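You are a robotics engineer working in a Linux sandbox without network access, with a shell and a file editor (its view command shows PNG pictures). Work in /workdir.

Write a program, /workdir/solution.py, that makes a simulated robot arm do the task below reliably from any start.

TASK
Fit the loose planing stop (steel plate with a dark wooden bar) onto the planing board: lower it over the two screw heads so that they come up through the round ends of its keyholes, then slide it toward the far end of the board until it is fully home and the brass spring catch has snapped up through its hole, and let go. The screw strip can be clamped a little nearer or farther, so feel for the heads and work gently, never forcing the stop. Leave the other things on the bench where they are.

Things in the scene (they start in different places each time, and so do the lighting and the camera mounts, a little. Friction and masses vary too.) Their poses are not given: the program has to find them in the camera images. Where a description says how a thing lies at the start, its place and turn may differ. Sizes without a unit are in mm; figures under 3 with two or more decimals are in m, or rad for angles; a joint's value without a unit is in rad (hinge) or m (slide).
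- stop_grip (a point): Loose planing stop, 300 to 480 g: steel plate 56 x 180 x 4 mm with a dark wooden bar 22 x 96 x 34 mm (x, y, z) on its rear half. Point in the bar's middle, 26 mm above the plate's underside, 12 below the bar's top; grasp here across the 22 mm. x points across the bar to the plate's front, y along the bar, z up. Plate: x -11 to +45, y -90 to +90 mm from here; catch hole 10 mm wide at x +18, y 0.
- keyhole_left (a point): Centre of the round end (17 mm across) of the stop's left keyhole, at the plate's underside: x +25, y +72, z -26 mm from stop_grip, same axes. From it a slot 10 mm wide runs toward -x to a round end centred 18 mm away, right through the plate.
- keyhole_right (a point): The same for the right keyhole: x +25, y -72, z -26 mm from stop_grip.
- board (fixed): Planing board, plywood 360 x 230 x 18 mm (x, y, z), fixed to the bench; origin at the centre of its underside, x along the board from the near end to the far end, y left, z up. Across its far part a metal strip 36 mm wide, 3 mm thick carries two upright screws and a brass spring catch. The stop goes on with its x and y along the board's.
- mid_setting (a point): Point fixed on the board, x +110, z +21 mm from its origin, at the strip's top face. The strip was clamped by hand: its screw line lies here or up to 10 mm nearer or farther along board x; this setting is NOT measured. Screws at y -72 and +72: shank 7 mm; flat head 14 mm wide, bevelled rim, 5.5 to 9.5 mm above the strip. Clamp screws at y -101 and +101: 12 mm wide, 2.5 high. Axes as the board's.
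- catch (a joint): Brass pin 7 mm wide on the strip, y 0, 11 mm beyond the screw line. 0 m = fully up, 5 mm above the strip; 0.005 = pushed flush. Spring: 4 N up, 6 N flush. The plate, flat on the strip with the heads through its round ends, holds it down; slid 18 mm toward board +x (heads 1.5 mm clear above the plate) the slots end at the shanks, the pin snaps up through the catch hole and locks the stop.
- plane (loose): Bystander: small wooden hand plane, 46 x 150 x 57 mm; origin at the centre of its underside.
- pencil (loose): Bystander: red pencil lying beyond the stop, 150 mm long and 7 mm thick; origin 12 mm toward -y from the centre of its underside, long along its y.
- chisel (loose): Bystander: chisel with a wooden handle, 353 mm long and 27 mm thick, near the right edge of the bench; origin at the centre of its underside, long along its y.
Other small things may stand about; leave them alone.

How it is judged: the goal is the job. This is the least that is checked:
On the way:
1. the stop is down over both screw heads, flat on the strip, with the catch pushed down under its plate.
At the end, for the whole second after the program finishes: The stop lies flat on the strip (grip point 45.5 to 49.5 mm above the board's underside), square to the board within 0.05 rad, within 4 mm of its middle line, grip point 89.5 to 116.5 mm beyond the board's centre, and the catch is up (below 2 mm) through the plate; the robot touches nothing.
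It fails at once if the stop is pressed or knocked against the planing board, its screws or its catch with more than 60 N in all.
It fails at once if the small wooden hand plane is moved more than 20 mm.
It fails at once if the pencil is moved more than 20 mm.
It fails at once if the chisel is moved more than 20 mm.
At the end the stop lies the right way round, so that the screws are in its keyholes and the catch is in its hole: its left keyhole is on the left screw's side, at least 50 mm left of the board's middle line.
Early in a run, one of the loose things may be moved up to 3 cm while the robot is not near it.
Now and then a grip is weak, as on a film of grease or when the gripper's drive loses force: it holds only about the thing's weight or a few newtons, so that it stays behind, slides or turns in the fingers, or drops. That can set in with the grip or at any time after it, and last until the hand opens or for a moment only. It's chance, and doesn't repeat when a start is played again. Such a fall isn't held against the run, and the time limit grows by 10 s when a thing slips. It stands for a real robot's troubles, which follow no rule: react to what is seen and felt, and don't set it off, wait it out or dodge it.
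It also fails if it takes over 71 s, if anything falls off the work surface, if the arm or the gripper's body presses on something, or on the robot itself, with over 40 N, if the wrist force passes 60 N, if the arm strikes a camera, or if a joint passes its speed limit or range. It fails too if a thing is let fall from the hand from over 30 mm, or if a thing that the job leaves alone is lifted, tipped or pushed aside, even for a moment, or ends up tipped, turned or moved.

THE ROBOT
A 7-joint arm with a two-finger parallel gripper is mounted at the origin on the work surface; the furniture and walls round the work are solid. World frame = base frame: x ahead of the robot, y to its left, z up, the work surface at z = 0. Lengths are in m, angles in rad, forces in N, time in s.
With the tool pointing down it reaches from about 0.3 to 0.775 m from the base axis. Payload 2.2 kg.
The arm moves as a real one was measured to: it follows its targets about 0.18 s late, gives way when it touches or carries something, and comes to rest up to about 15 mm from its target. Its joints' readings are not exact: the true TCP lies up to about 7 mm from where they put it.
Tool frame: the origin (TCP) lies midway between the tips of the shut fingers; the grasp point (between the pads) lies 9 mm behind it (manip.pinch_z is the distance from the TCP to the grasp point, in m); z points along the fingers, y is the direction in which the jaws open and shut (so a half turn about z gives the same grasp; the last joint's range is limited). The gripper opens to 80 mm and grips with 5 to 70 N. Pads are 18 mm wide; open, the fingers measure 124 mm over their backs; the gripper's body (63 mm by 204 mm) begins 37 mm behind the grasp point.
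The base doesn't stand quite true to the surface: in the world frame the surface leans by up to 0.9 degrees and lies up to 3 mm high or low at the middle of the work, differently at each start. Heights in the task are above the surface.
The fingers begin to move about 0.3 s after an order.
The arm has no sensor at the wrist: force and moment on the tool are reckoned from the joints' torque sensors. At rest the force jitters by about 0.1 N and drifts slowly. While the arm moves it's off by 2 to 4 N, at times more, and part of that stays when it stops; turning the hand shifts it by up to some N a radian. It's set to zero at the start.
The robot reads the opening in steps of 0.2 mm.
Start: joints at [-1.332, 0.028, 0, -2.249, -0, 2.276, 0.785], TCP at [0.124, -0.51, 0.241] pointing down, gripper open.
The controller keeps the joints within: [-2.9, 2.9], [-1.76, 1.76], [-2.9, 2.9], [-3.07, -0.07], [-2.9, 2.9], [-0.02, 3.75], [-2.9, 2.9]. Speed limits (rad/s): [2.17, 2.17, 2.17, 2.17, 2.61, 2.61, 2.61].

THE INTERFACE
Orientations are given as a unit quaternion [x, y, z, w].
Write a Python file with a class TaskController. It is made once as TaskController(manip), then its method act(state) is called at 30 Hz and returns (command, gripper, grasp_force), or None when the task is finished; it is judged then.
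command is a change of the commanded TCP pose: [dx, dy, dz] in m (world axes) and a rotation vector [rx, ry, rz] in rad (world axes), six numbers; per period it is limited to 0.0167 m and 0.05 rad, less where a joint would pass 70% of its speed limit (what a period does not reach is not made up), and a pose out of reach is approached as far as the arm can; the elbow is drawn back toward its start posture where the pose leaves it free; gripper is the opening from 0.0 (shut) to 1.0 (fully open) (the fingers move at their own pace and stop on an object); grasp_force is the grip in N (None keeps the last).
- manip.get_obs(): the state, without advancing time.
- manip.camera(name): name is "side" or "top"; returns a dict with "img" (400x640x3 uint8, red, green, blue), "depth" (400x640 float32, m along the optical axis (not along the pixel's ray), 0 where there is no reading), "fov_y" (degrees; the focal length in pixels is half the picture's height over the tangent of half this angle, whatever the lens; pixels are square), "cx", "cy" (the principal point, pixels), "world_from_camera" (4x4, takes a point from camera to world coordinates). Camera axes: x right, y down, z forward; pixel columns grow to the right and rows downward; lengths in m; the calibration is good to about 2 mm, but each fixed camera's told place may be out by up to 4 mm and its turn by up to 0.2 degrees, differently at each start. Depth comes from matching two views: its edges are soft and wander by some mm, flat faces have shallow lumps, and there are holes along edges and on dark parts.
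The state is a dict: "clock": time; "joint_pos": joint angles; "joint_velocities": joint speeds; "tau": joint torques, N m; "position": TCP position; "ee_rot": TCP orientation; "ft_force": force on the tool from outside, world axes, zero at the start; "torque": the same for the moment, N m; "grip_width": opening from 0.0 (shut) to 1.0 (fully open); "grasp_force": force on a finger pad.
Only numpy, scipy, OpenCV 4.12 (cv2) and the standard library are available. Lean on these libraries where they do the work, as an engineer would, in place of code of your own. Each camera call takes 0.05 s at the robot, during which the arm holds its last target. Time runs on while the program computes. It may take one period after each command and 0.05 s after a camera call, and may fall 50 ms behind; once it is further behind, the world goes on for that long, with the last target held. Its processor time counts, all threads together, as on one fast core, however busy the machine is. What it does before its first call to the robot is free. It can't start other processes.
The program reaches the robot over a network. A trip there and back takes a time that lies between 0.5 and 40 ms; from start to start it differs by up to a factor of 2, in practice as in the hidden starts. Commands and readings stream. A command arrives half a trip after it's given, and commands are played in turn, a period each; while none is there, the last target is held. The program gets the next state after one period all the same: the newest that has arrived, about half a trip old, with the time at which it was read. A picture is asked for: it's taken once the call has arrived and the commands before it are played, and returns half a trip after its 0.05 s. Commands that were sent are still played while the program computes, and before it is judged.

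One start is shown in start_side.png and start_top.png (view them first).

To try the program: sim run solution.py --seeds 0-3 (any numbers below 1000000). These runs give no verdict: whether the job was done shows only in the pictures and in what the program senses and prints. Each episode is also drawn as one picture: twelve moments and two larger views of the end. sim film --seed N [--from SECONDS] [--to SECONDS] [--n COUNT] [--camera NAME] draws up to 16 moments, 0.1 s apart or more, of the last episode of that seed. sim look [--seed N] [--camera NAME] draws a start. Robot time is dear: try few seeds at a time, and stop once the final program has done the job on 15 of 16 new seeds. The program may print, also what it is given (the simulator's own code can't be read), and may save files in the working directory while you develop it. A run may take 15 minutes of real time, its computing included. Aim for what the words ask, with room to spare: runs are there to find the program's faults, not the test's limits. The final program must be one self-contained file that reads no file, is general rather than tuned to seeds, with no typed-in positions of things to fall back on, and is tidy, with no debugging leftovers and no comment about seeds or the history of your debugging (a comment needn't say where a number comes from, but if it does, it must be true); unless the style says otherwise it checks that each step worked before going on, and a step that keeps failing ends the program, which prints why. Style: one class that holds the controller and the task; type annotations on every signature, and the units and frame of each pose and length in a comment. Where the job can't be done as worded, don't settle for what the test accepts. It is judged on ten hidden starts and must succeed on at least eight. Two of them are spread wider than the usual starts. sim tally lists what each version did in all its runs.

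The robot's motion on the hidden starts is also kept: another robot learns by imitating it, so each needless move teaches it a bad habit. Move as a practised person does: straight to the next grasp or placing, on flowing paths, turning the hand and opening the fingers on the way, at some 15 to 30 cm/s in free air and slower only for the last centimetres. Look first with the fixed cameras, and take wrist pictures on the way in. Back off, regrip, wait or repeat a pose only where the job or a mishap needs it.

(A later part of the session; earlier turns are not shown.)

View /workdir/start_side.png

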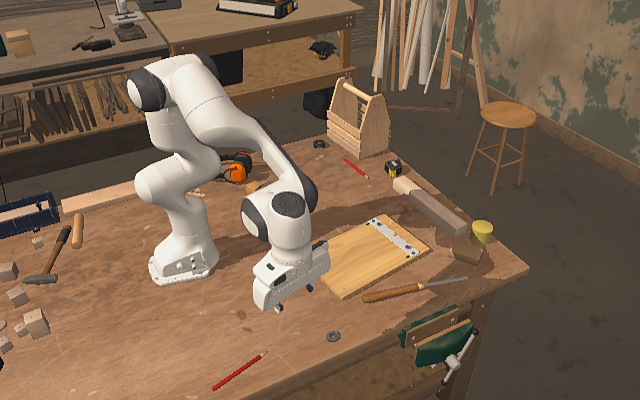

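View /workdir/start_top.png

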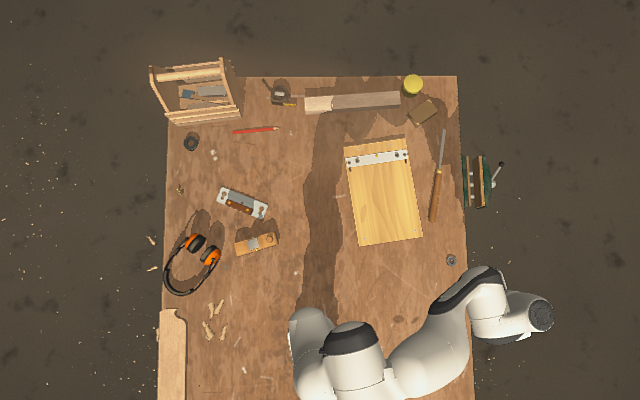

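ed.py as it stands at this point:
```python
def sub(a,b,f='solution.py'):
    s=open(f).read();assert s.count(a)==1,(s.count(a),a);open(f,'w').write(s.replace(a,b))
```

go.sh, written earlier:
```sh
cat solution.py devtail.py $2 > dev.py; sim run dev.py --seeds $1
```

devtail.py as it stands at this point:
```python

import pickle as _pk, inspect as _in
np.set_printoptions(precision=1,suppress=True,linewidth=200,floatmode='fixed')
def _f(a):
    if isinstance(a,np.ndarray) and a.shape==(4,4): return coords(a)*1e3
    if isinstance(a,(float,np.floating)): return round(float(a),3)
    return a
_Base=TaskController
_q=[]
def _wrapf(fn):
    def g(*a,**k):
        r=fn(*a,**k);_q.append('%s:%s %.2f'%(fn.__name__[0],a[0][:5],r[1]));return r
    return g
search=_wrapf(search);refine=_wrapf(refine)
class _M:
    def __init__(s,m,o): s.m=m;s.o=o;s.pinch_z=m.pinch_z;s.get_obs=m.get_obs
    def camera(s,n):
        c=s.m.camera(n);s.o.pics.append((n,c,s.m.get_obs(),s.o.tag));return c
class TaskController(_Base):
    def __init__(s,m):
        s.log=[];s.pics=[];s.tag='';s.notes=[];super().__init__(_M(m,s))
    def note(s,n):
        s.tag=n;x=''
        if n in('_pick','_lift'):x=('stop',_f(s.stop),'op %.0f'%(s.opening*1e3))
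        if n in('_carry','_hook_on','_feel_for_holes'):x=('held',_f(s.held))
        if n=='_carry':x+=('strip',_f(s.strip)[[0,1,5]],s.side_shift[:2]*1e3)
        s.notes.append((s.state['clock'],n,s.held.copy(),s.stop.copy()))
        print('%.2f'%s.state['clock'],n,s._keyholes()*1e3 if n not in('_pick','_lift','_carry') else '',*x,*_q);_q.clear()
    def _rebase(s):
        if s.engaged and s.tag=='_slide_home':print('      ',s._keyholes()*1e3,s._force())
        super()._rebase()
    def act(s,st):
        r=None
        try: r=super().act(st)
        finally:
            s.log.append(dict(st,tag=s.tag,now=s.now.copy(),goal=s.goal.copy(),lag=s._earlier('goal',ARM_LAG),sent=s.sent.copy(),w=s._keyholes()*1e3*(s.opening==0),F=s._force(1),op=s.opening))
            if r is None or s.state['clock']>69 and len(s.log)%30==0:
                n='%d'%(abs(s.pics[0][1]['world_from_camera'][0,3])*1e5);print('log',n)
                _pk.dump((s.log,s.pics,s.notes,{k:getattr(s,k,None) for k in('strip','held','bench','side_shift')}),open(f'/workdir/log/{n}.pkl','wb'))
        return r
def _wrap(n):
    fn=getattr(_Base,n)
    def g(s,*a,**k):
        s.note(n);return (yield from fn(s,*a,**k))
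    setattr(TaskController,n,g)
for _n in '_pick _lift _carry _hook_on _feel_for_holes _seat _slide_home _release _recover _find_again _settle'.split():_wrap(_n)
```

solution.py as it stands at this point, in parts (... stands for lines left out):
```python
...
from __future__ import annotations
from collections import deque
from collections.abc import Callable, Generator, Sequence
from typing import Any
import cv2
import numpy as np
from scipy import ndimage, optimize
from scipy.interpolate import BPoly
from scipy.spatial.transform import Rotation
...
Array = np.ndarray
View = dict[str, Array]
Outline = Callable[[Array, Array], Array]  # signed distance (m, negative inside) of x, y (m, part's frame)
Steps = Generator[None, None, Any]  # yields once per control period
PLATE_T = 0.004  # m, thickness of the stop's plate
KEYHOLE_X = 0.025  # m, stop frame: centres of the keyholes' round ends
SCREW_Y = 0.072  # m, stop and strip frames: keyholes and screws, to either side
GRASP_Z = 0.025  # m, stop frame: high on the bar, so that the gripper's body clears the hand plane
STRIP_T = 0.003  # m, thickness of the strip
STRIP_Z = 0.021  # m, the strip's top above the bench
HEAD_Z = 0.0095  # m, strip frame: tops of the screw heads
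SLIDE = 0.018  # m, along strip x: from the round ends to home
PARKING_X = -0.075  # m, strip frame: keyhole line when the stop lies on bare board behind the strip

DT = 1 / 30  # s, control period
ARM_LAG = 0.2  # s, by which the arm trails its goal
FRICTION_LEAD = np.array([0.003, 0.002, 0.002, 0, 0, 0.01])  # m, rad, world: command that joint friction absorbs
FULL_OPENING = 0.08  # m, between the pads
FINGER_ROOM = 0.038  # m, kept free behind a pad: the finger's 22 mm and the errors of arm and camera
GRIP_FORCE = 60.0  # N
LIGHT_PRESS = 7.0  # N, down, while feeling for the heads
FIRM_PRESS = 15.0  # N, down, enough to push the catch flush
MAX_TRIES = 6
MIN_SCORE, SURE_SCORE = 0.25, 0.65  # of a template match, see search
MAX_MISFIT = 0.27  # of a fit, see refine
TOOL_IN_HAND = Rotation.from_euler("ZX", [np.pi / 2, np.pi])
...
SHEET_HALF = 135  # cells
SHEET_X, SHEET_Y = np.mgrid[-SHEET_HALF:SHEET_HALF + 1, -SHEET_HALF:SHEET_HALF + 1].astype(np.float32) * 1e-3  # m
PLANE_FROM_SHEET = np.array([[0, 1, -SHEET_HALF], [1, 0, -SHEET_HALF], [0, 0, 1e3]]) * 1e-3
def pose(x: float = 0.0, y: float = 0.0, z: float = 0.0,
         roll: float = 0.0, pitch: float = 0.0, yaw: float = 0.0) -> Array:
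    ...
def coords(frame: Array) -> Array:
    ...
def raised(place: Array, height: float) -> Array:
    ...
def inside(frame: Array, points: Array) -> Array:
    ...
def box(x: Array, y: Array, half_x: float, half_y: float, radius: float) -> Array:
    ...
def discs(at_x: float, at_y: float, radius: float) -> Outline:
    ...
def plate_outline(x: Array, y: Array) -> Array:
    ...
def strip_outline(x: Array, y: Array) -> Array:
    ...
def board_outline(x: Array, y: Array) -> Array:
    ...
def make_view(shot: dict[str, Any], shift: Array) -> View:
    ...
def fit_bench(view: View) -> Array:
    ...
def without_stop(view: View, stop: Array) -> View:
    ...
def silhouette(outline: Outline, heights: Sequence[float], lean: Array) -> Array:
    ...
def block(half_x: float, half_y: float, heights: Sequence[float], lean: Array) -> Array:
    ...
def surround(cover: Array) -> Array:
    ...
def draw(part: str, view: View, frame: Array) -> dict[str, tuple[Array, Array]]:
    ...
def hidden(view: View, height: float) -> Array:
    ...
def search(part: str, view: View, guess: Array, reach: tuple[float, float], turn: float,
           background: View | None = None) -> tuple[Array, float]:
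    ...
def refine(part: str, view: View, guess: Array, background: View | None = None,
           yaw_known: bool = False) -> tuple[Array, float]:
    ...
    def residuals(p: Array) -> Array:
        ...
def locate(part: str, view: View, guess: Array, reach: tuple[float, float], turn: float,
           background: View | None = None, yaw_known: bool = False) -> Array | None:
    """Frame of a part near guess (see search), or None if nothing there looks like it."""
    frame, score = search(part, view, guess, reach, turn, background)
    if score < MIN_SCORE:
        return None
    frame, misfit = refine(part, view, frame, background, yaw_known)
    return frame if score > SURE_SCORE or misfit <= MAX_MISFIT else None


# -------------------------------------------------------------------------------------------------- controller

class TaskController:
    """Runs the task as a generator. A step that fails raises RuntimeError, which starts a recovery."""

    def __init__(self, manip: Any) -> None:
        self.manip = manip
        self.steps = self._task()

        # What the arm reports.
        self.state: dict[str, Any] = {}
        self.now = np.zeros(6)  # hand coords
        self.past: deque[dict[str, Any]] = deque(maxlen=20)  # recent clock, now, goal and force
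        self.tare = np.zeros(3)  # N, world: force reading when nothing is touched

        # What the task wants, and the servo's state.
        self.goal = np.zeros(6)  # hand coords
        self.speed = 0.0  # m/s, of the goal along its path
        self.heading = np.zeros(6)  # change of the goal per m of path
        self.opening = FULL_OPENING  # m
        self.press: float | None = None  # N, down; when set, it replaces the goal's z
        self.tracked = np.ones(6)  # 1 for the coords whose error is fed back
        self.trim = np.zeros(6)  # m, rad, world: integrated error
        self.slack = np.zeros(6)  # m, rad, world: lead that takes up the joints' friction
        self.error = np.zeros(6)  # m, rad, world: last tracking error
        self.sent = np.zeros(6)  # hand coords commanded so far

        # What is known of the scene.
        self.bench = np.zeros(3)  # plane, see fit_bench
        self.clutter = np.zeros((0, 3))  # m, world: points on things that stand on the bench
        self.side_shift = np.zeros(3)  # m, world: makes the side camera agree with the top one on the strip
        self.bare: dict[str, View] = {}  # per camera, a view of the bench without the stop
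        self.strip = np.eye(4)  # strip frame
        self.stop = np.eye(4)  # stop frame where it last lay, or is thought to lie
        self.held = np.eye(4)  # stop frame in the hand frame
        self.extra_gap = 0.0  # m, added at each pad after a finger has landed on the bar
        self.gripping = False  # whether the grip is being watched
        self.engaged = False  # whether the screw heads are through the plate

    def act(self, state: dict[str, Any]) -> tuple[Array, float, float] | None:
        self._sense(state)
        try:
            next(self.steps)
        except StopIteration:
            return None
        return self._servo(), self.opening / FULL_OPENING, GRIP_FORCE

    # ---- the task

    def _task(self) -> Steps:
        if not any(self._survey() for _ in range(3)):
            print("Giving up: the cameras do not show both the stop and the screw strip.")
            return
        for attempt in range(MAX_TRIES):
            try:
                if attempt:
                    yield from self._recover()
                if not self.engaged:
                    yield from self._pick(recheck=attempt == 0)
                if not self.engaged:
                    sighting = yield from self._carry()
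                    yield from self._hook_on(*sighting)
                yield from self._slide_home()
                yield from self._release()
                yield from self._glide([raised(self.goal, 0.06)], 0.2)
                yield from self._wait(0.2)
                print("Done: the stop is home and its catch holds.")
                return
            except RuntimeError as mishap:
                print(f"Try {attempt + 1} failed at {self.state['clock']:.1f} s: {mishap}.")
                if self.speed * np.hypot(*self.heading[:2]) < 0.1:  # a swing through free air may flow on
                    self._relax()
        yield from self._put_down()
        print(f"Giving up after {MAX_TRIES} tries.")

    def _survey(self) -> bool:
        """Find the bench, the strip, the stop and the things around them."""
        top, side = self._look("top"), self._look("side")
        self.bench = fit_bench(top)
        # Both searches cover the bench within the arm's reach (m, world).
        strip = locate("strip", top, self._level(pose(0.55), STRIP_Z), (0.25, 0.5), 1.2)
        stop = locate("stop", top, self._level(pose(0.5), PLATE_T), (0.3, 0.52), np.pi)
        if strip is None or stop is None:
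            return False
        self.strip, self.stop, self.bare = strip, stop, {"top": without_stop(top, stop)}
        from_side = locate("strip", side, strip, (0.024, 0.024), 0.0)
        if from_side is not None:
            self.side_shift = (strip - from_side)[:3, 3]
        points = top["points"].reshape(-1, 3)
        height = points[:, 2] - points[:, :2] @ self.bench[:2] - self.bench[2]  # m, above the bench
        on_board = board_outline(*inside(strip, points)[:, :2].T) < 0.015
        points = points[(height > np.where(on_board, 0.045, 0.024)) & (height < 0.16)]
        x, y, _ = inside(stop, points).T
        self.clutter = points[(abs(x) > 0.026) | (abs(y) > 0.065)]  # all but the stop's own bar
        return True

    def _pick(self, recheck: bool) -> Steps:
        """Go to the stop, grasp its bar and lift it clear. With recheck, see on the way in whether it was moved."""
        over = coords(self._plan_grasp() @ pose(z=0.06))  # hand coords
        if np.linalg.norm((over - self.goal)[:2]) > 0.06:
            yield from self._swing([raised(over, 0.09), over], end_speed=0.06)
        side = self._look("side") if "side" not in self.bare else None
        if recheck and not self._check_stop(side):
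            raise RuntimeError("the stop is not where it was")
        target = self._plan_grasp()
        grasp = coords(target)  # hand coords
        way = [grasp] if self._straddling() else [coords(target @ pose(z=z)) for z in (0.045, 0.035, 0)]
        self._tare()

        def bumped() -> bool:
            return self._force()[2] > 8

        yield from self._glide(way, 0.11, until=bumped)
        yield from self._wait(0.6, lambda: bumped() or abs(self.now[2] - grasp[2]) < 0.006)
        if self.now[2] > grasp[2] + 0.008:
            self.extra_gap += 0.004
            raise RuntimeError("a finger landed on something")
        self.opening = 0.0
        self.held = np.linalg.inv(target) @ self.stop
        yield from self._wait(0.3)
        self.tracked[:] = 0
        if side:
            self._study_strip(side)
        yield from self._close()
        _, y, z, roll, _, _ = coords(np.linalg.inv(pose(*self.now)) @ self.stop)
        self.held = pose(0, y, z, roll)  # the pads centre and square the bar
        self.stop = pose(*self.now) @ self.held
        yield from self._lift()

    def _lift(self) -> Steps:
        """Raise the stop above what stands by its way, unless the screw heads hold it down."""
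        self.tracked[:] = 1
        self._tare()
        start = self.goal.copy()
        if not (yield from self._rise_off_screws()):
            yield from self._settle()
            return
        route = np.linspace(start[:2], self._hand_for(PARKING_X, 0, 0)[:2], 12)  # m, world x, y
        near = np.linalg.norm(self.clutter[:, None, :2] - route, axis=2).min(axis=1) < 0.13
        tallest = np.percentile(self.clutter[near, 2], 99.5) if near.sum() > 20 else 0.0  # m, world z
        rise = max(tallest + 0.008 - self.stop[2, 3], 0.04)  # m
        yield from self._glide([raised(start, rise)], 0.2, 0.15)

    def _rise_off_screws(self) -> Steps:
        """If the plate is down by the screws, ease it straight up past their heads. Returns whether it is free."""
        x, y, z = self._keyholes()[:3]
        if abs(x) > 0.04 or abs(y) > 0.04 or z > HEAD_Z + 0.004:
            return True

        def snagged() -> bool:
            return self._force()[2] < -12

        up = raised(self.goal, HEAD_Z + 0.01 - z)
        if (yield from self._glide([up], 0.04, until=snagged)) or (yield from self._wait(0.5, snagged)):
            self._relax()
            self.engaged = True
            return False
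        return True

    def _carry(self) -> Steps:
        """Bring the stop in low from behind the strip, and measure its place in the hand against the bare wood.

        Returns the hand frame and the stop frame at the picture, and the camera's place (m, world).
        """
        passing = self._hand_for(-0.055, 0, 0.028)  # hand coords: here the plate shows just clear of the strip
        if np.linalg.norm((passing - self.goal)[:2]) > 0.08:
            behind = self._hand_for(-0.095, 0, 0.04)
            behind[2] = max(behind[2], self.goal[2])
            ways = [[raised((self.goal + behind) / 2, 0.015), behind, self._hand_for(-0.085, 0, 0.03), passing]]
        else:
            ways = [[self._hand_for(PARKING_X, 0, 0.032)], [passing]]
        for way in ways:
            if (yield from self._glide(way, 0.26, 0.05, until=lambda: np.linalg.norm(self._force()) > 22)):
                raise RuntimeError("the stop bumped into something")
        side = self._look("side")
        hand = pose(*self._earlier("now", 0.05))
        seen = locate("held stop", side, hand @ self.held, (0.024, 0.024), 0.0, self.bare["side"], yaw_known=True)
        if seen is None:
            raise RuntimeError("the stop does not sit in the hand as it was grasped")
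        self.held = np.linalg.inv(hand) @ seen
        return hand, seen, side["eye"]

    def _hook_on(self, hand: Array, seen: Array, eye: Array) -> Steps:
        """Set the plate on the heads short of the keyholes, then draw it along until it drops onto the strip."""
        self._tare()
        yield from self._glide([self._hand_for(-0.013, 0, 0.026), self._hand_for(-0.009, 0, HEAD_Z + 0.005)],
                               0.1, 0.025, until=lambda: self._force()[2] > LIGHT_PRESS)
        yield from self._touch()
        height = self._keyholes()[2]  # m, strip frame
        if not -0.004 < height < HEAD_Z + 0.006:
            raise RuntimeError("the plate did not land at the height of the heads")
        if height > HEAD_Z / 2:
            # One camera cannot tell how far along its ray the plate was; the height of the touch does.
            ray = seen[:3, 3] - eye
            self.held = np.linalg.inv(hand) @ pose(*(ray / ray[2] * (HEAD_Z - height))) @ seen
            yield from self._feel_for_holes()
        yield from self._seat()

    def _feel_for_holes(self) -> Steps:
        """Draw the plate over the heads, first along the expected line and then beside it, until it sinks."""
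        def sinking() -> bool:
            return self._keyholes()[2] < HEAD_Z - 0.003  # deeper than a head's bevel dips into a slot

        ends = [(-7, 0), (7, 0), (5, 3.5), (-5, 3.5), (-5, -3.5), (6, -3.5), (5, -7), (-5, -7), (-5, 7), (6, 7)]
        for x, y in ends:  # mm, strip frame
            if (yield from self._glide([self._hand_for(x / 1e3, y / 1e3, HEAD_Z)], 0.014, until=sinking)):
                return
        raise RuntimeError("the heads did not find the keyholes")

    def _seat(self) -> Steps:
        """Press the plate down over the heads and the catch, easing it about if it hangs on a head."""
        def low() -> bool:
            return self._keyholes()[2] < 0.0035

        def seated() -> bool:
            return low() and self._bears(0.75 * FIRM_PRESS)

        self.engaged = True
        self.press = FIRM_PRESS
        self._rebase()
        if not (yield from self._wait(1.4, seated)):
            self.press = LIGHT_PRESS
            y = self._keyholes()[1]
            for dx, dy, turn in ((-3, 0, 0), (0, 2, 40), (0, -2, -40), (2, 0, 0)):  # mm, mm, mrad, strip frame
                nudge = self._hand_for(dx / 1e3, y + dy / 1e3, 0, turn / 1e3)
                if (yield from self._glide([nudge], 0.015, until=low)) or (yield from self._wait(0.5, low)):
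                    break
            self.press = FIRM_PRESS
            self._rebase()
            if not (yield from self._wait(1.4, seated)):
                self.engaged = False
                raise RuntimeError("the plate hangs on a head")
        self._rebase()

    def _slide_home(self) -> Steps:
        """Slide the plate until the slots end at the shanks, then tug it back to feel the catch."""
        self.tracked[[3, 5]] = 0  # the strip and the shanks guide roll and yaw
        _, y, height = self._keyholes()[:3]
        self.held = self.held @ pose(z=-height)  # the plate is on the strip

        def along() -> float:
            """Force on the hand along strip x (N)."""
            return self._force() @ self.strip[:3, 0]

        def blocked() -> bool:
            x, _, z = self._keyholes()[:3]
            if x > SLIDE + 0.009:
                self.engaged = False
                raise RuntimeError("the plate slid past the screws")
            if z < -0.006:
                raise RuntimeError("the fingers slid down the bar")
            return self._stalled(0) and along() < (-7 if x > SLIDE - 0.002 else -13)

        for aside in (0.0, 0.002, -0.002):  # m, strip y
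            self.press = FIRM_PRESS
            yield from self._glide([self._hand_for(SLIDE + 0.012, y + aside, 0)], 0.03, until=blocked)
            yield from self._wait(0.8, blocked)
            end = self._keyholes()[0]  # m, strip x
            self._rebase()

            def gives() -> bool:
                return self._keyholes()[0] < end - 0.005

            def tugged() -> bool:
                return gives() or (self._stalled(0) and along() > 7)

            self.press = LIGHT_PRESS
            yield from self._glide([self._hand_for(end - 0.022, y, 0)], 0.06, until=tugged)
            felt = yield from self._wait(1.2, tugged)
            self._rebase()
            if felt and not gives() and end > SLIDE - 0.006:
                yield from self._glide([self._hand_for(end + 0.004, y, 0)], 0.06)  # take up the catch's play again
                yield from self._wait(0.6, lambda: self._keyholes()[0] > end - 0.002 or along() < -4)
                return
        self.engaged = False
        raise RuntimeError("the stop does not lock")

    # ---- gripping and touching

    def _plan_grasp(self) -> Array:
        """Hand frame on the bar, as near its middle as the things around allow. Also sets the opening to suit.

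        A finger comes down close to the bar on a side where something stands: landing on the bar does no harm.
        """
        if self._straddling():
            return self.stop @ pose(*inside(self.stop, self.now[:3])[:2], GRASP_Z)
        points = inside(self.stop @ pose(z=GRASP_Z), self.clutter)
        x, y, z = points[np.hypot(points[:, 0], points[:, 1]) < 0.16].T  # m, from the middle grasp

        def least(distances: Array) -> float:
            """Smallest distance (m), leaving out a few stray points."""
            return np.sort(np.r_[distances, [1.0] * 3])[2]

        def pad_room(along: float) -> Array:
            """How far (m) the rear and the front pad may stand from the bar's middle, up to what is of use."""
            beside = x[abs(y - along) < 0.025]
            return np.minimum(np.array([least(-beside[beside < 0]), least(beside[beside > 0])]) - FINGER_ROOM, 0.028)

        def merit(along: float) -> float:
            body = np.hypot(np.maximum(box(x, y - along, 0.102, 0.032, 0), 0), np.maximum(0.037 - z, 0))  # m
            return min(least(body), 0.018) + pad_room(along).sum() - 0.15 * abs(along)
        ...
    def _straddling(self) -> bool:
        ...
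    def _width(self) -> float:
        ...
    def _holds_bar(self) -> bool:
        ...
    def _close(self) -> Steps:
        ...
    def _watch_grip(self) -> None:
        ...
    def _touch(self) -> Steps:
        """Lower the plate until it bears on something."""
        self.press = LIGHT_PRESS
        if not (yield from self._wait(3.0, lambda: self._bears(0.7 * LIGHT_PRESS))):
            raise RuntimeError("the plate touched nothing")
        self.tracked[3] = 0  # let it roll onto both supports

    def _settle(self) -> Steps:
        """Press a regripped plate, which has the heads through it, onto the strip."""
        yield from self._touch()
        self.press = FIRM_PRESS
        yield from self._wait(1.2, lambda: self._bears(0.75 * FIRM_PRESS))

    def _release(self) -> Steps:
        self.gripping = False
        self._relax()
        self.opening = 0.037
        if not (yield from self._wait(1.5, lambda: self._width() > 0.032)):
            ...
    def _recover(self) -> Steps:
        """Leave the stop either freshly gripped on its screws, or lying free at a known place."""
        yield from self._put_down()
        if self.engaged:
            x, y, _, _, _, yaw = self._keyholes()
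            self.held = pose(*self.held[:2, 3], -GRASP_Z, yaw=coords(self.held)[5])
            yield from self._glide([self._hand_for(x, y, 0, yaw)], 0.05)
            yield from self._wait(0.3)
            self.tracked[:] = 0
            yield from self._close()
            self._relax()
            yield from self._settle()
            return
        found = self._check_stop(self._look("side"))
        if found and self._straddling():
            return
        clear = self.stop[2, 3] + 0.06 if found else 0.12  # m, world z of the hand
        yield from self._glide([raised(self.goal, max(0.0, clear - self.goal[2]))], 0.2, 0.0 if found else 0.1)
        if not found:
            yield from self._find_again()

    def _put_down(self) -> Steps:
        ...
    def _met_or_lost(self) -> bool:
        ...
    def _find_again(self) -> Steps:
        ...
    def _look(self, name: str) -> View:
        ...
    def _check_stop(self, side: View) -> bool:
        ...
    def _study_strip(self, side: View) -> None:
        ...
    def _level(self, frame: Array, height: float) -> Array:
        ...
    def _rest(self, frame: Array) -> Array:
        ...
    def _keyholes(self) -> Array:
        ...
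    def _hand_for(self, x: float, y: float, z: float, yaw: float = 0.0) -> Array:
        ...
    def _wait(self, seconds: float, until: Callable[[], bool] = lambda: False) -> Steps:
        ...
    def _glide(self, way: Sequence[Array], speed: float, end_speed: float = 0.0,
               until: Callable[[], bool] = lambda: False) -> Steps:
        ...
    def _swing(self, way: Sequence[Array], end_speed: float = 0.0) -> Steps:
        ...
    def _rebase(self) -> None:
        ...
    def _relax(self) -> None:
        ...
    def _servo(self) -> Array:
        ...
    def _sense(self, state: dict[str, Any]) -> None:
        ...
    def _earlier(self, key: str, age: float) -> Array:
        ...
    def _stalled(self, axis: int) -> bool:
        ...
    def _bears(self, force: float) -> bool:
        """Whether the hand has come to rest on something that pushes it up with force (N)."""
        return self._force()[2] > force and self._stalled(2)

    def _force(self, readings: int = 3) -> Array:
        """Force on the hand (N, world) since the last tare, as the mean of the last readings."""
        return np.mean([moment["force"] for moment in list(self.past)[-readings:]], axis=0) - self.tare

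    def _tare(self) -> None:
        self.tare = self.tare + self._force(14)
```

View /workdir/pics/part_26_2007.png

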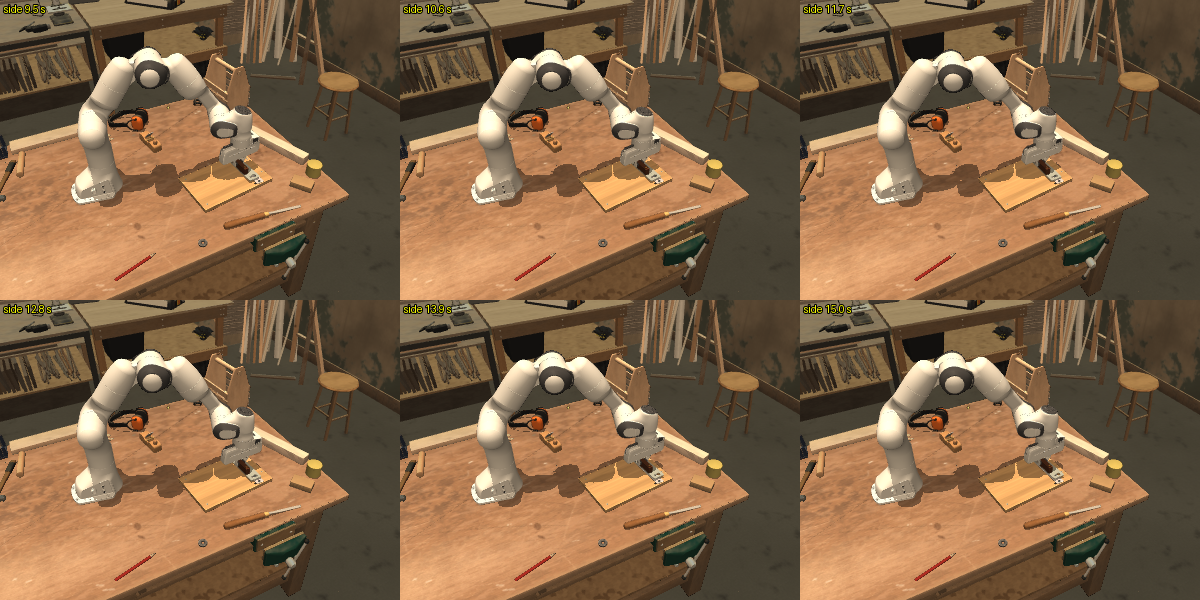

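```bash
cd /workdir && ls -lt log | head -30; python3 - <<'E'
import pickle,numpy as np,glob,os
np.set_printoptions(precision=1,suppress=True,linewidth=200)
from solution import coords
for f in sorted(glob.glob('log/*.pkl'),key=os.path.getmtime):
    L,P,N,D=pickle.load(open(f,'rb'))
    for i in range(1,len(L)):
        if L[i]['tag']=='_slide_home' and L[i-1]['tag']=='_seat':
            j=i-1
            while L[j]['tag']=='_seat': j-=1
            k=i
            while k<len(L)-1 and L[k]['tag']=='_slide_home': k+=1
            W=np.array([l['w'] for l in L[i:k]])
            h=[n for n in N if n[1]=='_seat' and abs(n[0]-L[j]['clock'])<0.1]
            print(f,L[j]['tag'],'dur %.1f'%(L[i]['clock']-L[j]['clock']),'trig',L[j]['w'][:3],'seat',L[i-1]['w'],'home',W[W[:,0].argmax()],'hy %.0f'%(coords(h[0][2])[1]*1e3) if h else '')
E
```

```text
total 230436
-rw-r--r-- 1 agent agent  7608869 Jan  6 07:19 26336.pkl
-rw-r--r-- 1 agent agent 17370921 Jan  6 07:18 24418.pkl
-rw-r--r-- 1 agent agent  7761918 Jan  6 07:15 25968.pkl
-rw-r--r-- 1 agent agent  9461359 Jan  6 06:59 26800.pkl
-rw-r--r-- 1 agent agent  7585682 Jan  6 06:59 25597.pkl
-rw-r--r-- 1 agent agent  7587715 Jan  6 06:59 22408.pkl
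-rw-r--r-- 1 agent agent  7617872 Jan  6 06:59 25790.pkl
-rw-r--r-- 1 agent agent 11279176 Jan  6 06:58 24751.pkl
-rw-r--r-- 1 agent agent  7583701 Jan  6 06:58 25266.pkl
-rw-r--r-- 1 agent agent  7616858 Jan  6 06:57 23056.pkl
-rw-r--r-- 1 agent agent  7582660 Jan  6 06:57 27615.pkl
-rw-r--r-- 1 agent agent 15488538 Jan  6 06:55 27299.pkl
-rw-r--r-- 1 agent agent  9556986 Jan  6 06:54 25471.pkl
-rw-r--r-- 1 agent agent 11217279 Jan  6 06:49 25967.pkl
-rw-r--r-- 1 agent agent 11404466 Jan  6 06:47 24820.pkl
-rw-r--r-- 1 agent agent  7644817 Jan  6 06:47 28737.pkl
-rw-r--r-- 1 agent agent  7580117 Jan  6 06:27 24927.pkl
-rw-r--r-- 1 agent agent  7553552 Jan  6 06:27 25264.pkl
-rw-r--r-- 1 agent agent  7594161 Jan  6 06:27 27035.pkl
-rw-r--r-- 1 agent agent  7566619 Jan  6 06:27 29110.pkl
-rw-r--r-- 1 agent agent 25633747 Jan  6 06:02 e548.pkl
-rw-r--r-- 1 agent agent 25625827 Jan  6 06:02 e506.pkl
Traceback (most recent call last):
  File "<stdin>", line 5, in <module>
ValueError: not enough values to unpack (expected 4, got 2)
```

```bash
cd /workdir && cat > seatstat.py <<'E'
import pickle,numpy as np,glob,os,sys
np.set_printoptions(precision=1,suppress=True,linewidth=220,formatter={'float':lambda x:'%5.1f'%x})
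from solution import coords
for f in sorted(glob.glob('log/[0-9]*.pkl'),key=os.path.getmtime)[-int(sys.argv[1]):]:
    R=pickle.load(open(f,'rb'))
    if len(R)!=4: continue
    L,P,N,D=R
    for i in range(1,len(L)):
        if L[i]['tag']=='_slide_home' and L[i-1]['tag']=='_seat':
            j=i-1
            while L[j]['tag']=='_seat': j-=1
            k=i
            while k<len(L)-1 and L[k]['tag']=='_slide_home': k+=1
            W=np.array([l['w'] for l in L[i:k]])
            h=[n for n in N if n[1]=='_seat' and abs(n[0]-L[j]['clock'])<0.1]
            print(f[4:9],L[j]['tag'][:5],'dur %.1f'%(L[i]['clock']-L[j]['clock']),'trig',L[j]['w'][:3],'seat',L[i-1]['w'],'home',W[W[:,0].argmax()],'hy %.0f'%(coords(h[0][2])[1]*1e3) if h else '')
E
python3 seatstat.py 30
```

```text
25471 _feel dur 3.2 trig [  3.6  -0.4   6.6] seat [ -2.9   0.8   1.8   8.1  -2.5  19.2] home [ 18.7   0.4  -1.0  14.7  16.8  29.5] hy 3
27615 _feel dur 0.6 trig [ -0.7   0.4   6.9] seat [ -0.1   0.7  -0.0   0.1   0.2   3.1] home [ 19.6   0.6   0.2   5.5  17.0   7.2] hy 11
23056 _feel dur 0.8 trig [ -0.8   0.3   6.9] seat [ -0.4   1.0  -0.3   2.6   0.5  -0.1] home [ 19.6   0.5  -0.5   9.0  19.3  -3.4] hy 2
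25266 _feel dur 0.7 trig [ -2.3   0.6   7.3] seat [ -1.6   0.8  -0.2   4.1  -0.5   3.5] home [ 18.9   0.1  -0.0   7.4  12.8  -2.8] hy 1
24751 _feel dur 0.7 trig [ -0.9  -0.2   7.7] seat [ -0.0   2.0  -0.0   7.0  -0.7  -0.3] home [ 20.5   1.2   0.1   4.6  10.5  -3.7] hy -1
25790 _feel dur 0.7 trig [ -0.4  -0.2   7.4] seat [  0.1   0.9  -0.5   7.3   1.5  -0.7] home [ 20.1   0.2   0.3   0.7  10.0   3.4] hy 3
22408 _feel dur 0.6 trig [ -0.5  -0.0   6.6] seat [ -0.1   0.4  -0.1  -0.8   0.4  -1.9] home [ 19.9  -0.6   0.2  -4.0  12.5   2.4] hy 3
25597 _feel dur 0.5 trig [ -1.4   0.3   6.9] seat [ -0.5   1.1   0.1   0.9   0.1   0.2] home [ 18.9   0.6   0.1   4.6   9.1  -3.6] hy 1
26800 _feel dur 0.7 trig [ -0.6   0.1   7.4] seat [ -0.1   1.2  -0.3   3.6  -1.4  -1.7] home [ 19.6   0.5   0.0   9.2  11.8  -4.8] hy 5
25968 _feel dur 6.4 trig [ -1.6  -1.2   6.6] seat [  1.5  -0.5  -0.4   4.4  -2.5  -0.7] home [ 21.3  -0.7  -0.2   7.7   2.8  10.2] hy -26
24418 _feel dur 0.5 trig [ -2.7   0.7   6.5] seat [ -0.8   1.3   2.8  11.1  -4.3  -1.8] home [ 18.7   2.8   1.3  14.1   7.9  -5.8] hy -7
24418 _feel dur 0.5 trig [  0.2   0.3   7.2] seat [  1.4   1.6   0.0  -3.1   1.7   0.6] home [ 20.6   1.6   0.2  -2.8  13.8   2.1] hy 5
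26336 _feel dur 0.8 trig [ -0.6   0.1   6.7] seat [  1.1   0.6  -1.8   4.7   0.3   5.9] home [ 19.5   0.1   0.0   4.5  17.6  11.8] hy -23
```

```bash
cd /workdir && cp solution.py v13.py && python3 - <<'E'
from ed import sub
s=open('solution.py').read()
a=s.index("    def _seat(self)");b=s.index("    # ---- gripping and touching")
new='''    def _seat(self) -> Steps:
        """Press the plate down over the heads and the catch."""
        self.engaged = True
        yield from self._press_down()
        x, y, z = self._keyholes()[:3]
        if z > FLAT_Z:
            yield from self._ease(x, y)
        if self._keyholes()[2] > 0.0035:
            self.engaged = False
            raise RuntimeError("the plate hangs on a head")

    def _ease(self, x: float, y: float) -> Steps:
        """Work the plate about x, y (m, strip frame): with one keyhole down, it tilts and hangs on the other head."""
        height = self._keyholes()[2]  # m, strip frame

        def dropped() -> bool:
            return self._keyholes()[2] < min(height - 0.002, FLAT_Z)

        self.press = FIRM_PRESS
        self.tracked[5] = 0  # let it swivel about the screw that it is on
        for dx, dy in (0, 3), (2.5, 0), (0, -3), (-2.5, 0), (3, 4), (3, -4), (-3, -4), (-3, 4), (0, 0):  # mm, strip
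            spot = self._hand_for(x + dx / 1e3, y + dy / 1e3, height)
            if (yield from self._glide([spot], 0.02, until=dropped)) or (yield from self._wait(0.3, dropped)):
                break
        yield from self._press_down()

    def _lock(self) -> Steps:
        """Slide the plate home. If it jams or the catch does not hold, go back to the round ends and seat it anew."""
        self.tracked[[3, 5]] = 0  # the strip and the shanks guide roll and yaw
        for tries_left in 2, 1, 0:
            x, y = self._keyholes()[:2]  # m, strip frame
            yield from self._slide()
            end = self._keyholes()[0]  # m, strip x
            if end > SLIDE - 0.006:
                if (yield from self._catch_holds()):
                    return
                x = end - SLIDE - 0.0015  # a slot is wider than its shank
            self.press = LIGHT_PRESS
            yield from self._glide([self._hand_for(x, y, 0)], 0.03)
            yield from self._wait(0.4)
            if tries_left:
                yield from self._ease(x, y)
        self.engaged = False
        raise RuntimeError("the stop does not lock")

    def _slide(self) -> Steps:
        """Push the plate along the strip's x until it is blocked."""
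        start = self._keyholes()

        def blocked() -> bool:
            x = self._keyholes()[0]  # m, strip x
            _, _, rise, _, _, turn = self._keyholes() - start
            if x > SLIDE + 0.009:
                self.engaged = False
                raise RuntimeError("the plate slid past the screws")
            if rise < -0.008:
                raise RuntimeError("the fingers slid down the bar")
            if x < SLIDE - 0.006 and abs(turn) > 0.03:  # it swivels about a head that it has run into
                return True
            return self._stalled(0) and self._along() < (-7 if x > SLIDE - 0.002 else -13)

        self.press = FIRM_PRESS
        yield from self._glide([self._hand_for(SLIDE + 0.012, *start[1:3])], 0.03, until=blocked)
        yield from self._wait(0.8, blocked)
        self._rebase()

    def _catch_holds(self) -> Steps:
        """Tug the plate back. Returns whether the catch stopped it."""
        end, y, z = self._keyholes()[:3]  # m, strip frame

        def gives() -> bool:
            return self._keyholes()[0] < end - 0.005

        def tugged() -> bool:
            return gives() or (self._stalled(0) and self._along() > 7)

        self.press = LIGHT_PRESS
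        yield from self._glide([self._hand_for(end - 0.022, y, z)], 0.06, until=tugged)
        felt = yield from self._wait(1.2, tugged)
        self._rebase()
        if gives() or not felt:
            return False
        yield from self._glide([self._hand_for(end + 0.004, y, z)], 0.06)  # take up the catch's play again
        yield from self._wait(0.6, lambda: self._keyholes()[0] > end - 0.002 or self._along() < -4)
        return True

'''
open('solution.py','w').write(s[:a]+new+s[b:])
sub("yield from self._slide_home()","yield from self._lock()")
sub('''SLIDE = 0.018 ''','''FLAT_Z = 0.0013  # m, strip frame: a plate whose underside is felt below this lies flat
SLIDE = 0.018 ''')
sub('''    def _settle(self) -> Steps:
        """Press a regripped plate, which has the heads through it, onto the strip."""
        yield from self._touch()
        self.press = FIRM_PRESS
        yield from self._wait(1.2, lambda: self._bears(0.75 * FIRM_PRESS))
''','''    def _press_down(self) -> Steps:
        """Press the plate where it is, until it sinks no further."""
        self.press = FIRM_PRESS
        self._rebase()
        yield from self._wait(1.4, lambda: self._bears(0.75 * FIRM_PRESS))
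        self._rebase()
''')
sub('''            yield from self._settle()
            return
        route''','''            yield from self._touch()
            yield from self._press_down()
            return
        route''')
sub('''            yield from self._settle()
''','''            yield from self._touch()
            yield from self._press_down()
''')
sub('''        up = raised(self.goal, HEAD_Z + 0.01 - z)
        if (yield from self._glide([up], 0.04, until=snagged)) or (yield from self._wait(0.5, snagged)):
            self._relax()
            self.engaged = True
            return False
        return True
''','''        def free() -> bool:
            return self._keyholes()[2] > HEAD_Z + 0.005

        yield from self._glide([raised(self.goal, HEAD_Z + 0.01 - z)], 0.04, until=snagged)
        yield from self._wait(0.9, lambda: snagged() or free())
        self.engaged = snagged() or not free()
        if self.engaged:
            self._relax()
        return not self.engaged
''')
sub('''    def _tare(self)''','''    def _along(self) -> float:
        """Force on the hand along the strip's x (N)."""
        return self._force() @ self.strip[:3, 0]

    def _tare(self)''')
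E
sed -i 's/_seat _slide_home _release _recover _find_again _settle/_seat _ease _slide _catch_holds _release _recover _find_again/; /def _rebase/,+2d' devtail.py; sed -i "s/_slide_home/_slide/g" seatstat.py; cat fault.py f1.py f2.py; awk 'length>120' solution.py; sh go.sh 2007,2009
```

```text

# fault injection (development only); FAULTS is set by the caller
class TaskController(TaskController):
    mode=None;t0=None;fired=False
    def act(s,st):
        key=int(abs(s.pics[0][1]['world_from_camera'][0,3])*1e5) if s.pics else 0
        kind,cond=FAULTS.get(key,(None,None))
        if kind and not s.fired and s.gripping and cond(s,s._keyholes()*1e3):
            s.fired=True;s.mode=kind;s.t0=st['clock'];print('FAULT',kind,st['clock'],s._keyholes()*1e3)
        if s.mode and s.opening>0:s.mode=None
        if s.mode=='drop' and st['clock']>s.t0+.6:s.mode=None
        if s.mode=='silent' and st['clock']>s.t0+.75:s.mode=None
        if s.fired and kind=='silent' and st['clock']<s.t0+1.6: st=dict(st,grasp_force=60.,grip_width=.27)
        r=super().act(st)
        if r is None or not s.mode:return r
        if s.mode=='drop':return r[0],(.33 if st["clock"]<s.t0+.1 else 0.),5.
        if s.mode=='silent':return r[0],.2715,5.
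        return r[0],r[1],5.
FAULTS={28737:('weak',lambda s,w:s.tag=='_slide_home' and w[0]>8),
24820:('weak',lambda s,w:s.tag=='_feel_for_holes'),
27299:('drop',lambda s,w:s.tag=='_carry' and w[1]<265),
26336:('weak',lambda s,w:s.tag=='_feel_for_holes' and w[2]<7),
25471:('silent',lambda s,w:s.tag=='_carry' and w[1]<280),
25967:('silent',lambda s,w:s.tag=='_hook_on' and w[2]<11)}

class TaskController(TaskController):
    fired=False
    def note(s,n):
        i=F2.get(int(abs(s.pics[0][1]['world_from_camera'][0,3])*1e5))
        if i and not s.fired and n==i[0]:
            s.fired=True;s.held=s.held@pose(*i[1]);print('FAULT',i)
        super().note(n)
    def _check_stop(s,side):
        r=super()._check_stop(side)
        if int(abs(s.pics[0][1]['world_from_camera'][0,3])*1e5)==25967 and not s.fired:
            s.fired=True;s.stop=s.stop@pose(.03);print('FAULT grasp')
        return r
F2={28737:('_carry',(0,0,0,.06)),24820:('_carry',(0,0,0,-.2)),27299:('_carry',(0,0,.009)),26336:('_feel_for_holes',(0,.005,0)),25471:('_feel_for_holes',(0,0,0,0,0,.04))}
F2[27299]=('_slide_home',(0,0,0))
class TaskController(TaskController):
    done=False
    def _slide_home(s):
        if not s.done and int(abs(s.pics[0][1]['world_from_camera'][0,3])*1e5)==27299:
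            s.done=True;s.engaged=False;s._relax();s.gripping=False;yield from s._release();s.stop=s._rest(pose(*s.now)@s.held);raise RuntimeError('injected: left on the screws')
        yield from super()._slide_home()
seed 2007: ran (16.14 s, 0.22 s of it while the program computed)
  peaks (forces smoothed over 0.04 s; joint_speed as a share of its limit): {'wrist_N': 15.75, 'joint_speed': 0.29}
  printed:
    0.17 _pick  stop [396.2 259.7   6.6   5.9  -1.1 -68.7] op 80 s:strip 0.82 r:strip 0.15 s:stop 0.74 r:stop 0.08 s:strip 0.83 r:strip 0.13
    5.51 _lift  stop [377.4 240.0   6.5   5.4  -9.1 -61.1] op 0 s:stop 0.73 r:stop 0.12 s:strip 0.84 r:strip 0.13 r:strip 0.13
    6.14 _carry  held [  0.0 -11.9 -25.2   6.8   0.0   0.0] strip [ 601.6 -204.9   90.9] [-1.6  9.8]
    8.47 _hook_on [-69.7   6.9  25.8 -10.3   5.4  -9.2] held [ -3.5  -7.1 -25.2   6.8   0.0  -0.5] s:held  0.52 r:held  0.10
    9.77 _feel_for_holes [-4.9  2.3  9.5  2.8 -4.6  3.2] held [ -2.4  -5.5 -26.9   6.8   0.0  -0.5]
    10.60 _seat [-0.3  0.5  4.8  6.2 -3.5 -0.7]
    11.17 _slide [ 0.7  0.7 -0.0  7.5  0.5 -1.1]
    12.17 _catch_holds [20.3  0.5 -1.1  2.6  5.3  1.8]
    13.27 _release [18.6  1.4 -0.1  9.2  6.7 -1.8]
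    Done: the stop is home and its catch holds.
    log 24418
seed 2009: ran (16.2 s, 0.19 s of it while the program computed)
  peaks (forces smoothed over 0.04 s; joint_speed as a share of its limit): {'wrist_N': 19.25, 'joint_speed': 0.27}
  printed:
    0.14 _pick  stop [ 481.2  258.9    4.2    7.9   11.1 -162.9] op 80 s:strip 0.79 r:strip 0.13 s:stop 0.74 r:stop 0.10 s:strip 0.84 r:strip 0.14
    5.52 _lift  stop [ 465.7  240.0    4.2    6.3    2.0 -170.2] op 0 s:stop 0.78 r:stop 0.13 s:strip 0.85 r:strip 0.14 r:strip 0.14
    6.08 _carry  held [  0.0 -27.0 -25.6   6.6   0.0   0.0] strip [ 550.4 -197.7  -44.0] [-12.7  -3.2]
    8.27 _hook_on [-69.6  -2.6  26.9  -5.8   7.4   0.1] held [ -4.6 -29.0 -25.6   6.6   0.0   3.5] s:held  0.59 r:held  0.12
    9.63 _feel_for_holes [-6.4  0.6  9.5 -0.9 -0.1  5.3] held [ -4.2 -28.2 -26.3   6.6   0.0   3.5]
    10.53 _seat [ 0.9 -1.1  6.4  1.4 -7.1 -4.2]
    11.13 _slide [ 1.8 -0.6 -0.3  5.0 -1.7 -7.3]
    12.30 _catch_holds [22.1 -1.2 -0.3  7.2 16.1 -2.8]
    13.33 _release [20.2 -1.2 -0.2  6.0  2.2 -3.4]
    Done: the stop is home and its catch holds.
    log 25968
seed 2007 drawn, picture: /workdir/pics/film_71_2007.png
seed 2009 drawn, picture: /workdir/pics/film_71_2009.png
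2 run
```

```bash
cd /workdir && cat > f3.py <<'E'
F3={24418:((0,.001,0,0,0,.03),True),25968:((0,0,0,0,0,-.03),False),26336:((0,0,0,0,0,.03),False),24820:((0,-.001,0,0,0,-.03),True)}
class TaskController(TaskController):
    fired=False;skip=False
    def note(s,n):
        i=F3.get(int(abs(s.pics[0][1]['world_from_camera'][0,3])*1e5))
        if i and not s.fired and n=='_feel_for_holes':
            s.fired=True;s.held=s.held@pose(*i[0]);s.skip=i[1];print('FAULT',i)
        super().note(n)
    def _seat(s):
        if s.skip:
            s.skip=False;s.engaged=True;s.note('_seat');yield from s._press_down();return
        yield from super()._seat()
E
sh go.sh 5,7,2007,2009 f3.py | grep -v "_carry\|_lift"
```

```text
seed 5: ran (16.39 s, 0.16 s of it while the program computed)
  peaks (forces smoothed over 0.04 s; joint_speed as a share of its limit): {'wrist_N': 17.94, 'joint_speed': 0.31}
  printed:
    0.16 _pick  stop [ 408.3  312.1    6.4   13.0   -0.4 -402.0] op 80 s:strip 0.76 r:strip 0.16 s:stop 0.71 r:stop 0.08 s:strip 0.82 r:strip 0.17
    8.69 _hook_on [-73.2   4.5  26.9 -12.4   1.1  -6.8] held [ -8.2  19.3 -24.8   4.8   0.0   2.4] s:held  0.46 r:held  0.10
    FAULT ((0, -0.001, 0, 0, 0, -0.03), True)
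    9.93 _feel_for_holes [ -5.0   1.0   9.5   0.5  -3.7 -22.4] held [ -6.9  21.1 -27.3   4.8   0.0 -27.6]
    11.12 _seat [-1.7 -1.1  5.1  4.7  3.3 -5.8]
    11.76 _slide [-0.3 -0.9  0.5  7.7  3.4  0.2]
    12.62 _catch_holds [16.9 -1.6 -1.4  5.3  3.2 13.0]
    13.53 _release [ 15.4  -1.1  -0.8   1.1 -13.9  13.6]
    Done: the stop is home and its catch holds.
    log 24820
seed 7: ran (21.38 s, 0.19 s of it while the program computed)
  peaks (forces smoothed over 0.04 s; joint_speed as a share of its limit): {'wrist_N': 16.93, 'joint_speed': 0.28}
  printed:
    0.16 _pick  stop [408.9 243.8   5.0  10.8 -10.8  30.1] op 80 s:strip 0.81 r:strip 0.14 s:stop 0.74 r:stop 0.11 s:strip 0.83 r:strip 0.18
    8.35 _hook_on [-66.9   0.2  25.4 -12.6   1.3 -20.3] held [ -3.0 -25.9 -25.0   8.0   0.0   2.0] s:held  0.59 r:held  0.12
    FAULT ((0, 0, 0, 0, 0, 0.03), False)
    9.55 _feel_for_holes [-5.6  2.4  9.5  2.4 -3.8 19.7] held [ -2.4 -24.5 -26.2   8.0   0.0  32.0]
    10.95 _seat [1.8 0.2 5.8 8.7 3.2 1.4]
    11.52 _ease [ 3.0 -0.0  4.5 16.1  4.2 -2.3]
    16.62 _slide [-2.7  0.7 -0.7  8.8  6.4  1.7]
    17.62 _catch_holds [16.5 -0.9 -1.8  8.5 13.6  1.0]
    18.52 _release [ 15.7  -0.5  -0.5   3.8 -14.2   2.2]
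    Done: the stop is home and its catch holds.
    log 26336
seed 2007: stopped at 71.00 s: out of time (71.0 s, 0.47 s of it while the program computed)
  peaks (forces smoothed over 0.04 s; joint_speed as a share of its limit): {'wrist_N': 19.46, 'joint_speed': 0.29}
  printed:
    0.17 _pick  stop [396.2 259.7   6.6   5.9  -1.1 -68.7] op 80 s:strip 0.82 r:strip 0.15 s:stop 0.74 r:stop 0.08 s:strip 0.83 r:strip 0.13
    8.46 _hook_on [-69.5   6.1  25.9 -10.3   5.4 -11.3] held [ -3.1  -7.8 -25.2   6.8   0.0  -1.7] s:held  0.52 r:held  0.10
    FAULT ((0, 0.001, 0, 0, 0, 0.03), True)
    9.76 _feel_for_holes [-4.8  4.4  9.5  2.8 -4.8 33.0] held [ -1.9  -5.2 -26.9   6.8   0.0  28.3]
    11.29 _seat [3.1 1.8 6.4 8.0 5.2 0.0]
    11.79 _slide [ 3.4  0.9  3.6 14.2  6.4 -2.5]
    13.09 _catch_holds [ 25.8   0.6   4.9  16.7   3.5 -17.4]
    14.53 _ease [ 12.7  -0.0   4.4  13.0  -5.5 -25.7]
    19.82 _slide [  6.2   0.1   4.0   6.9  -6.3 -15.8]
    20.82 _catch_holds [24.6  0.9  4.6 17.9 10.9 -8.3]
    22.29 _ease [ 11.9  -0.2   4.5  11.6  -3.4 -20.4]
    27.59 _slide [  2.7  -1.0   4.1   9.0  -4.6 -23.9]
    28.76 _catch_holds [ 24.9   0.1   4.6  18.1  12.5 -11.0]
    Try 1 failed at 30.3 s: the stop does not lock.
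    30.26 _recover [ 13.2  -1.0   4.6  11.0  -3.3 -20.7]
    31.62 _release [ 12.0   0.2   6.5  14.9   2.6 -20.2]
    33.83 _slide [ 14.3   1.5  -1.9   3.4  -9.1 -17.5]
    34.52 _catch_holds [25.6  2.4 -1.6  5.9 -2.7 -8.1]
    36.02 _ease [ 14.4   1.7  -2.1   1.6  -2.6 -11.5]
    41.33 _slide [ 2.6  0.3 -2.4 -5.4 -3.3 -8.2]
    42.39 _catch_holds [23.9  1.5 -1.9  2.2 13.2  6.6]
    43.86 _ease [12.3  0.8 -1.9 -4.2 -1.5 -2.0]
    49.16 _slide [ 1.7 -0.5 -2.3 -4.0 -0.3 -8.2]
    50.26 _catch_holds [23.5  0.9 -1.9  2.5 13.4  7.3]
    Try 2 failed at 51.8 s: the stop does not lock.
    51.79 _recover [13.3  0.7 -1.9 -3.4 -0.6 -1.9]
    52.36 _release [ 13.5   0.6  -1.7  -3.5  -1.5 -13.3]
    53.55 _find_again [ 19.8  -1.5  38.8  -4.8  -5.7 -17.4] s:held  0.32 r:held  0.11
    56.02 _pick  stop [ 591.0 -207.9   30.3   65.1    0.1   19.3] op 37 s:stop 0.42 r:stop 0.21 r:stop 0.14
    63.06 _slide [ 15.4  -3.7   4.7  49.1  -5.5 -67.2]
    63.79 _catch_holds [ 25.4  -3.1   5.4  17.6  -1.7 -15.6]
    65.33 _ease [ 15.2  -3.9   5.1   2.5  -1.9 -11.9]
    log 24418
    70.76 _slide [  5.3  -6.5   4.7  -7.1  -3.7 -13.5]
    log 24418
seed 2009: ran (17.16 s, 0.22 s of it while the program computed)
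  peaks (forces smoothed over 0.04 s; joint_speed as a share of its limit): {'wrist_N': 19.63, 'joint_speed': 0.27}
  printed:
    0.14 _pick  stop [ 481.2  258.9    4.2    7.9   11.1 -162.9] op 80 s:strip 0.79 r:strip 0.13 s:stop 0.74 r:stop 0.10 s:strip 0.84 r:strip 0.14
    8.29 _hook_on [-69.0  -1.5  26.9  -5.8   7.5   0.5] held [ -4.2 -27.6 -25.4   6.4   0.0   0.9] s:held  0.58 r:held  0.14
    FAULT ((0, 0, 0, 0, 0, -0.03), False)
    9.69 _feel_for_holes [ -6.2  -0.2   9.5  -0.7  -0.8 -22.2] held [ -3.8 -27.0 -26.1   6.4   0.0 -29.1]
    11.29 _seat [ 4.5  0.7  6.3  9.0  1.4 -2.2]
    11.99 _slide [ 6.3  0.7 -0.4  6.1 -2.1  3.7]
    13.22 _catch_holds [23.1  0.1 -0.4 10.7 13.1  3.2]
    14.29 _release [21.2  0.8 -0.1  7.0  1.5 14.5]
    Done: the stop is home and its catch holds.
    log 25968
seed 5 drawn, picture: /workdir/pics/film_75_5.png
seed 7 drawn, picture: /workdir/pics/film_75_7.png
seed 2007 drawn, picture: /workdir/pics/film_75_2007.png
seed 2009 drawn, picture: /workdir/pics/film_75_2009.png
4 run
```

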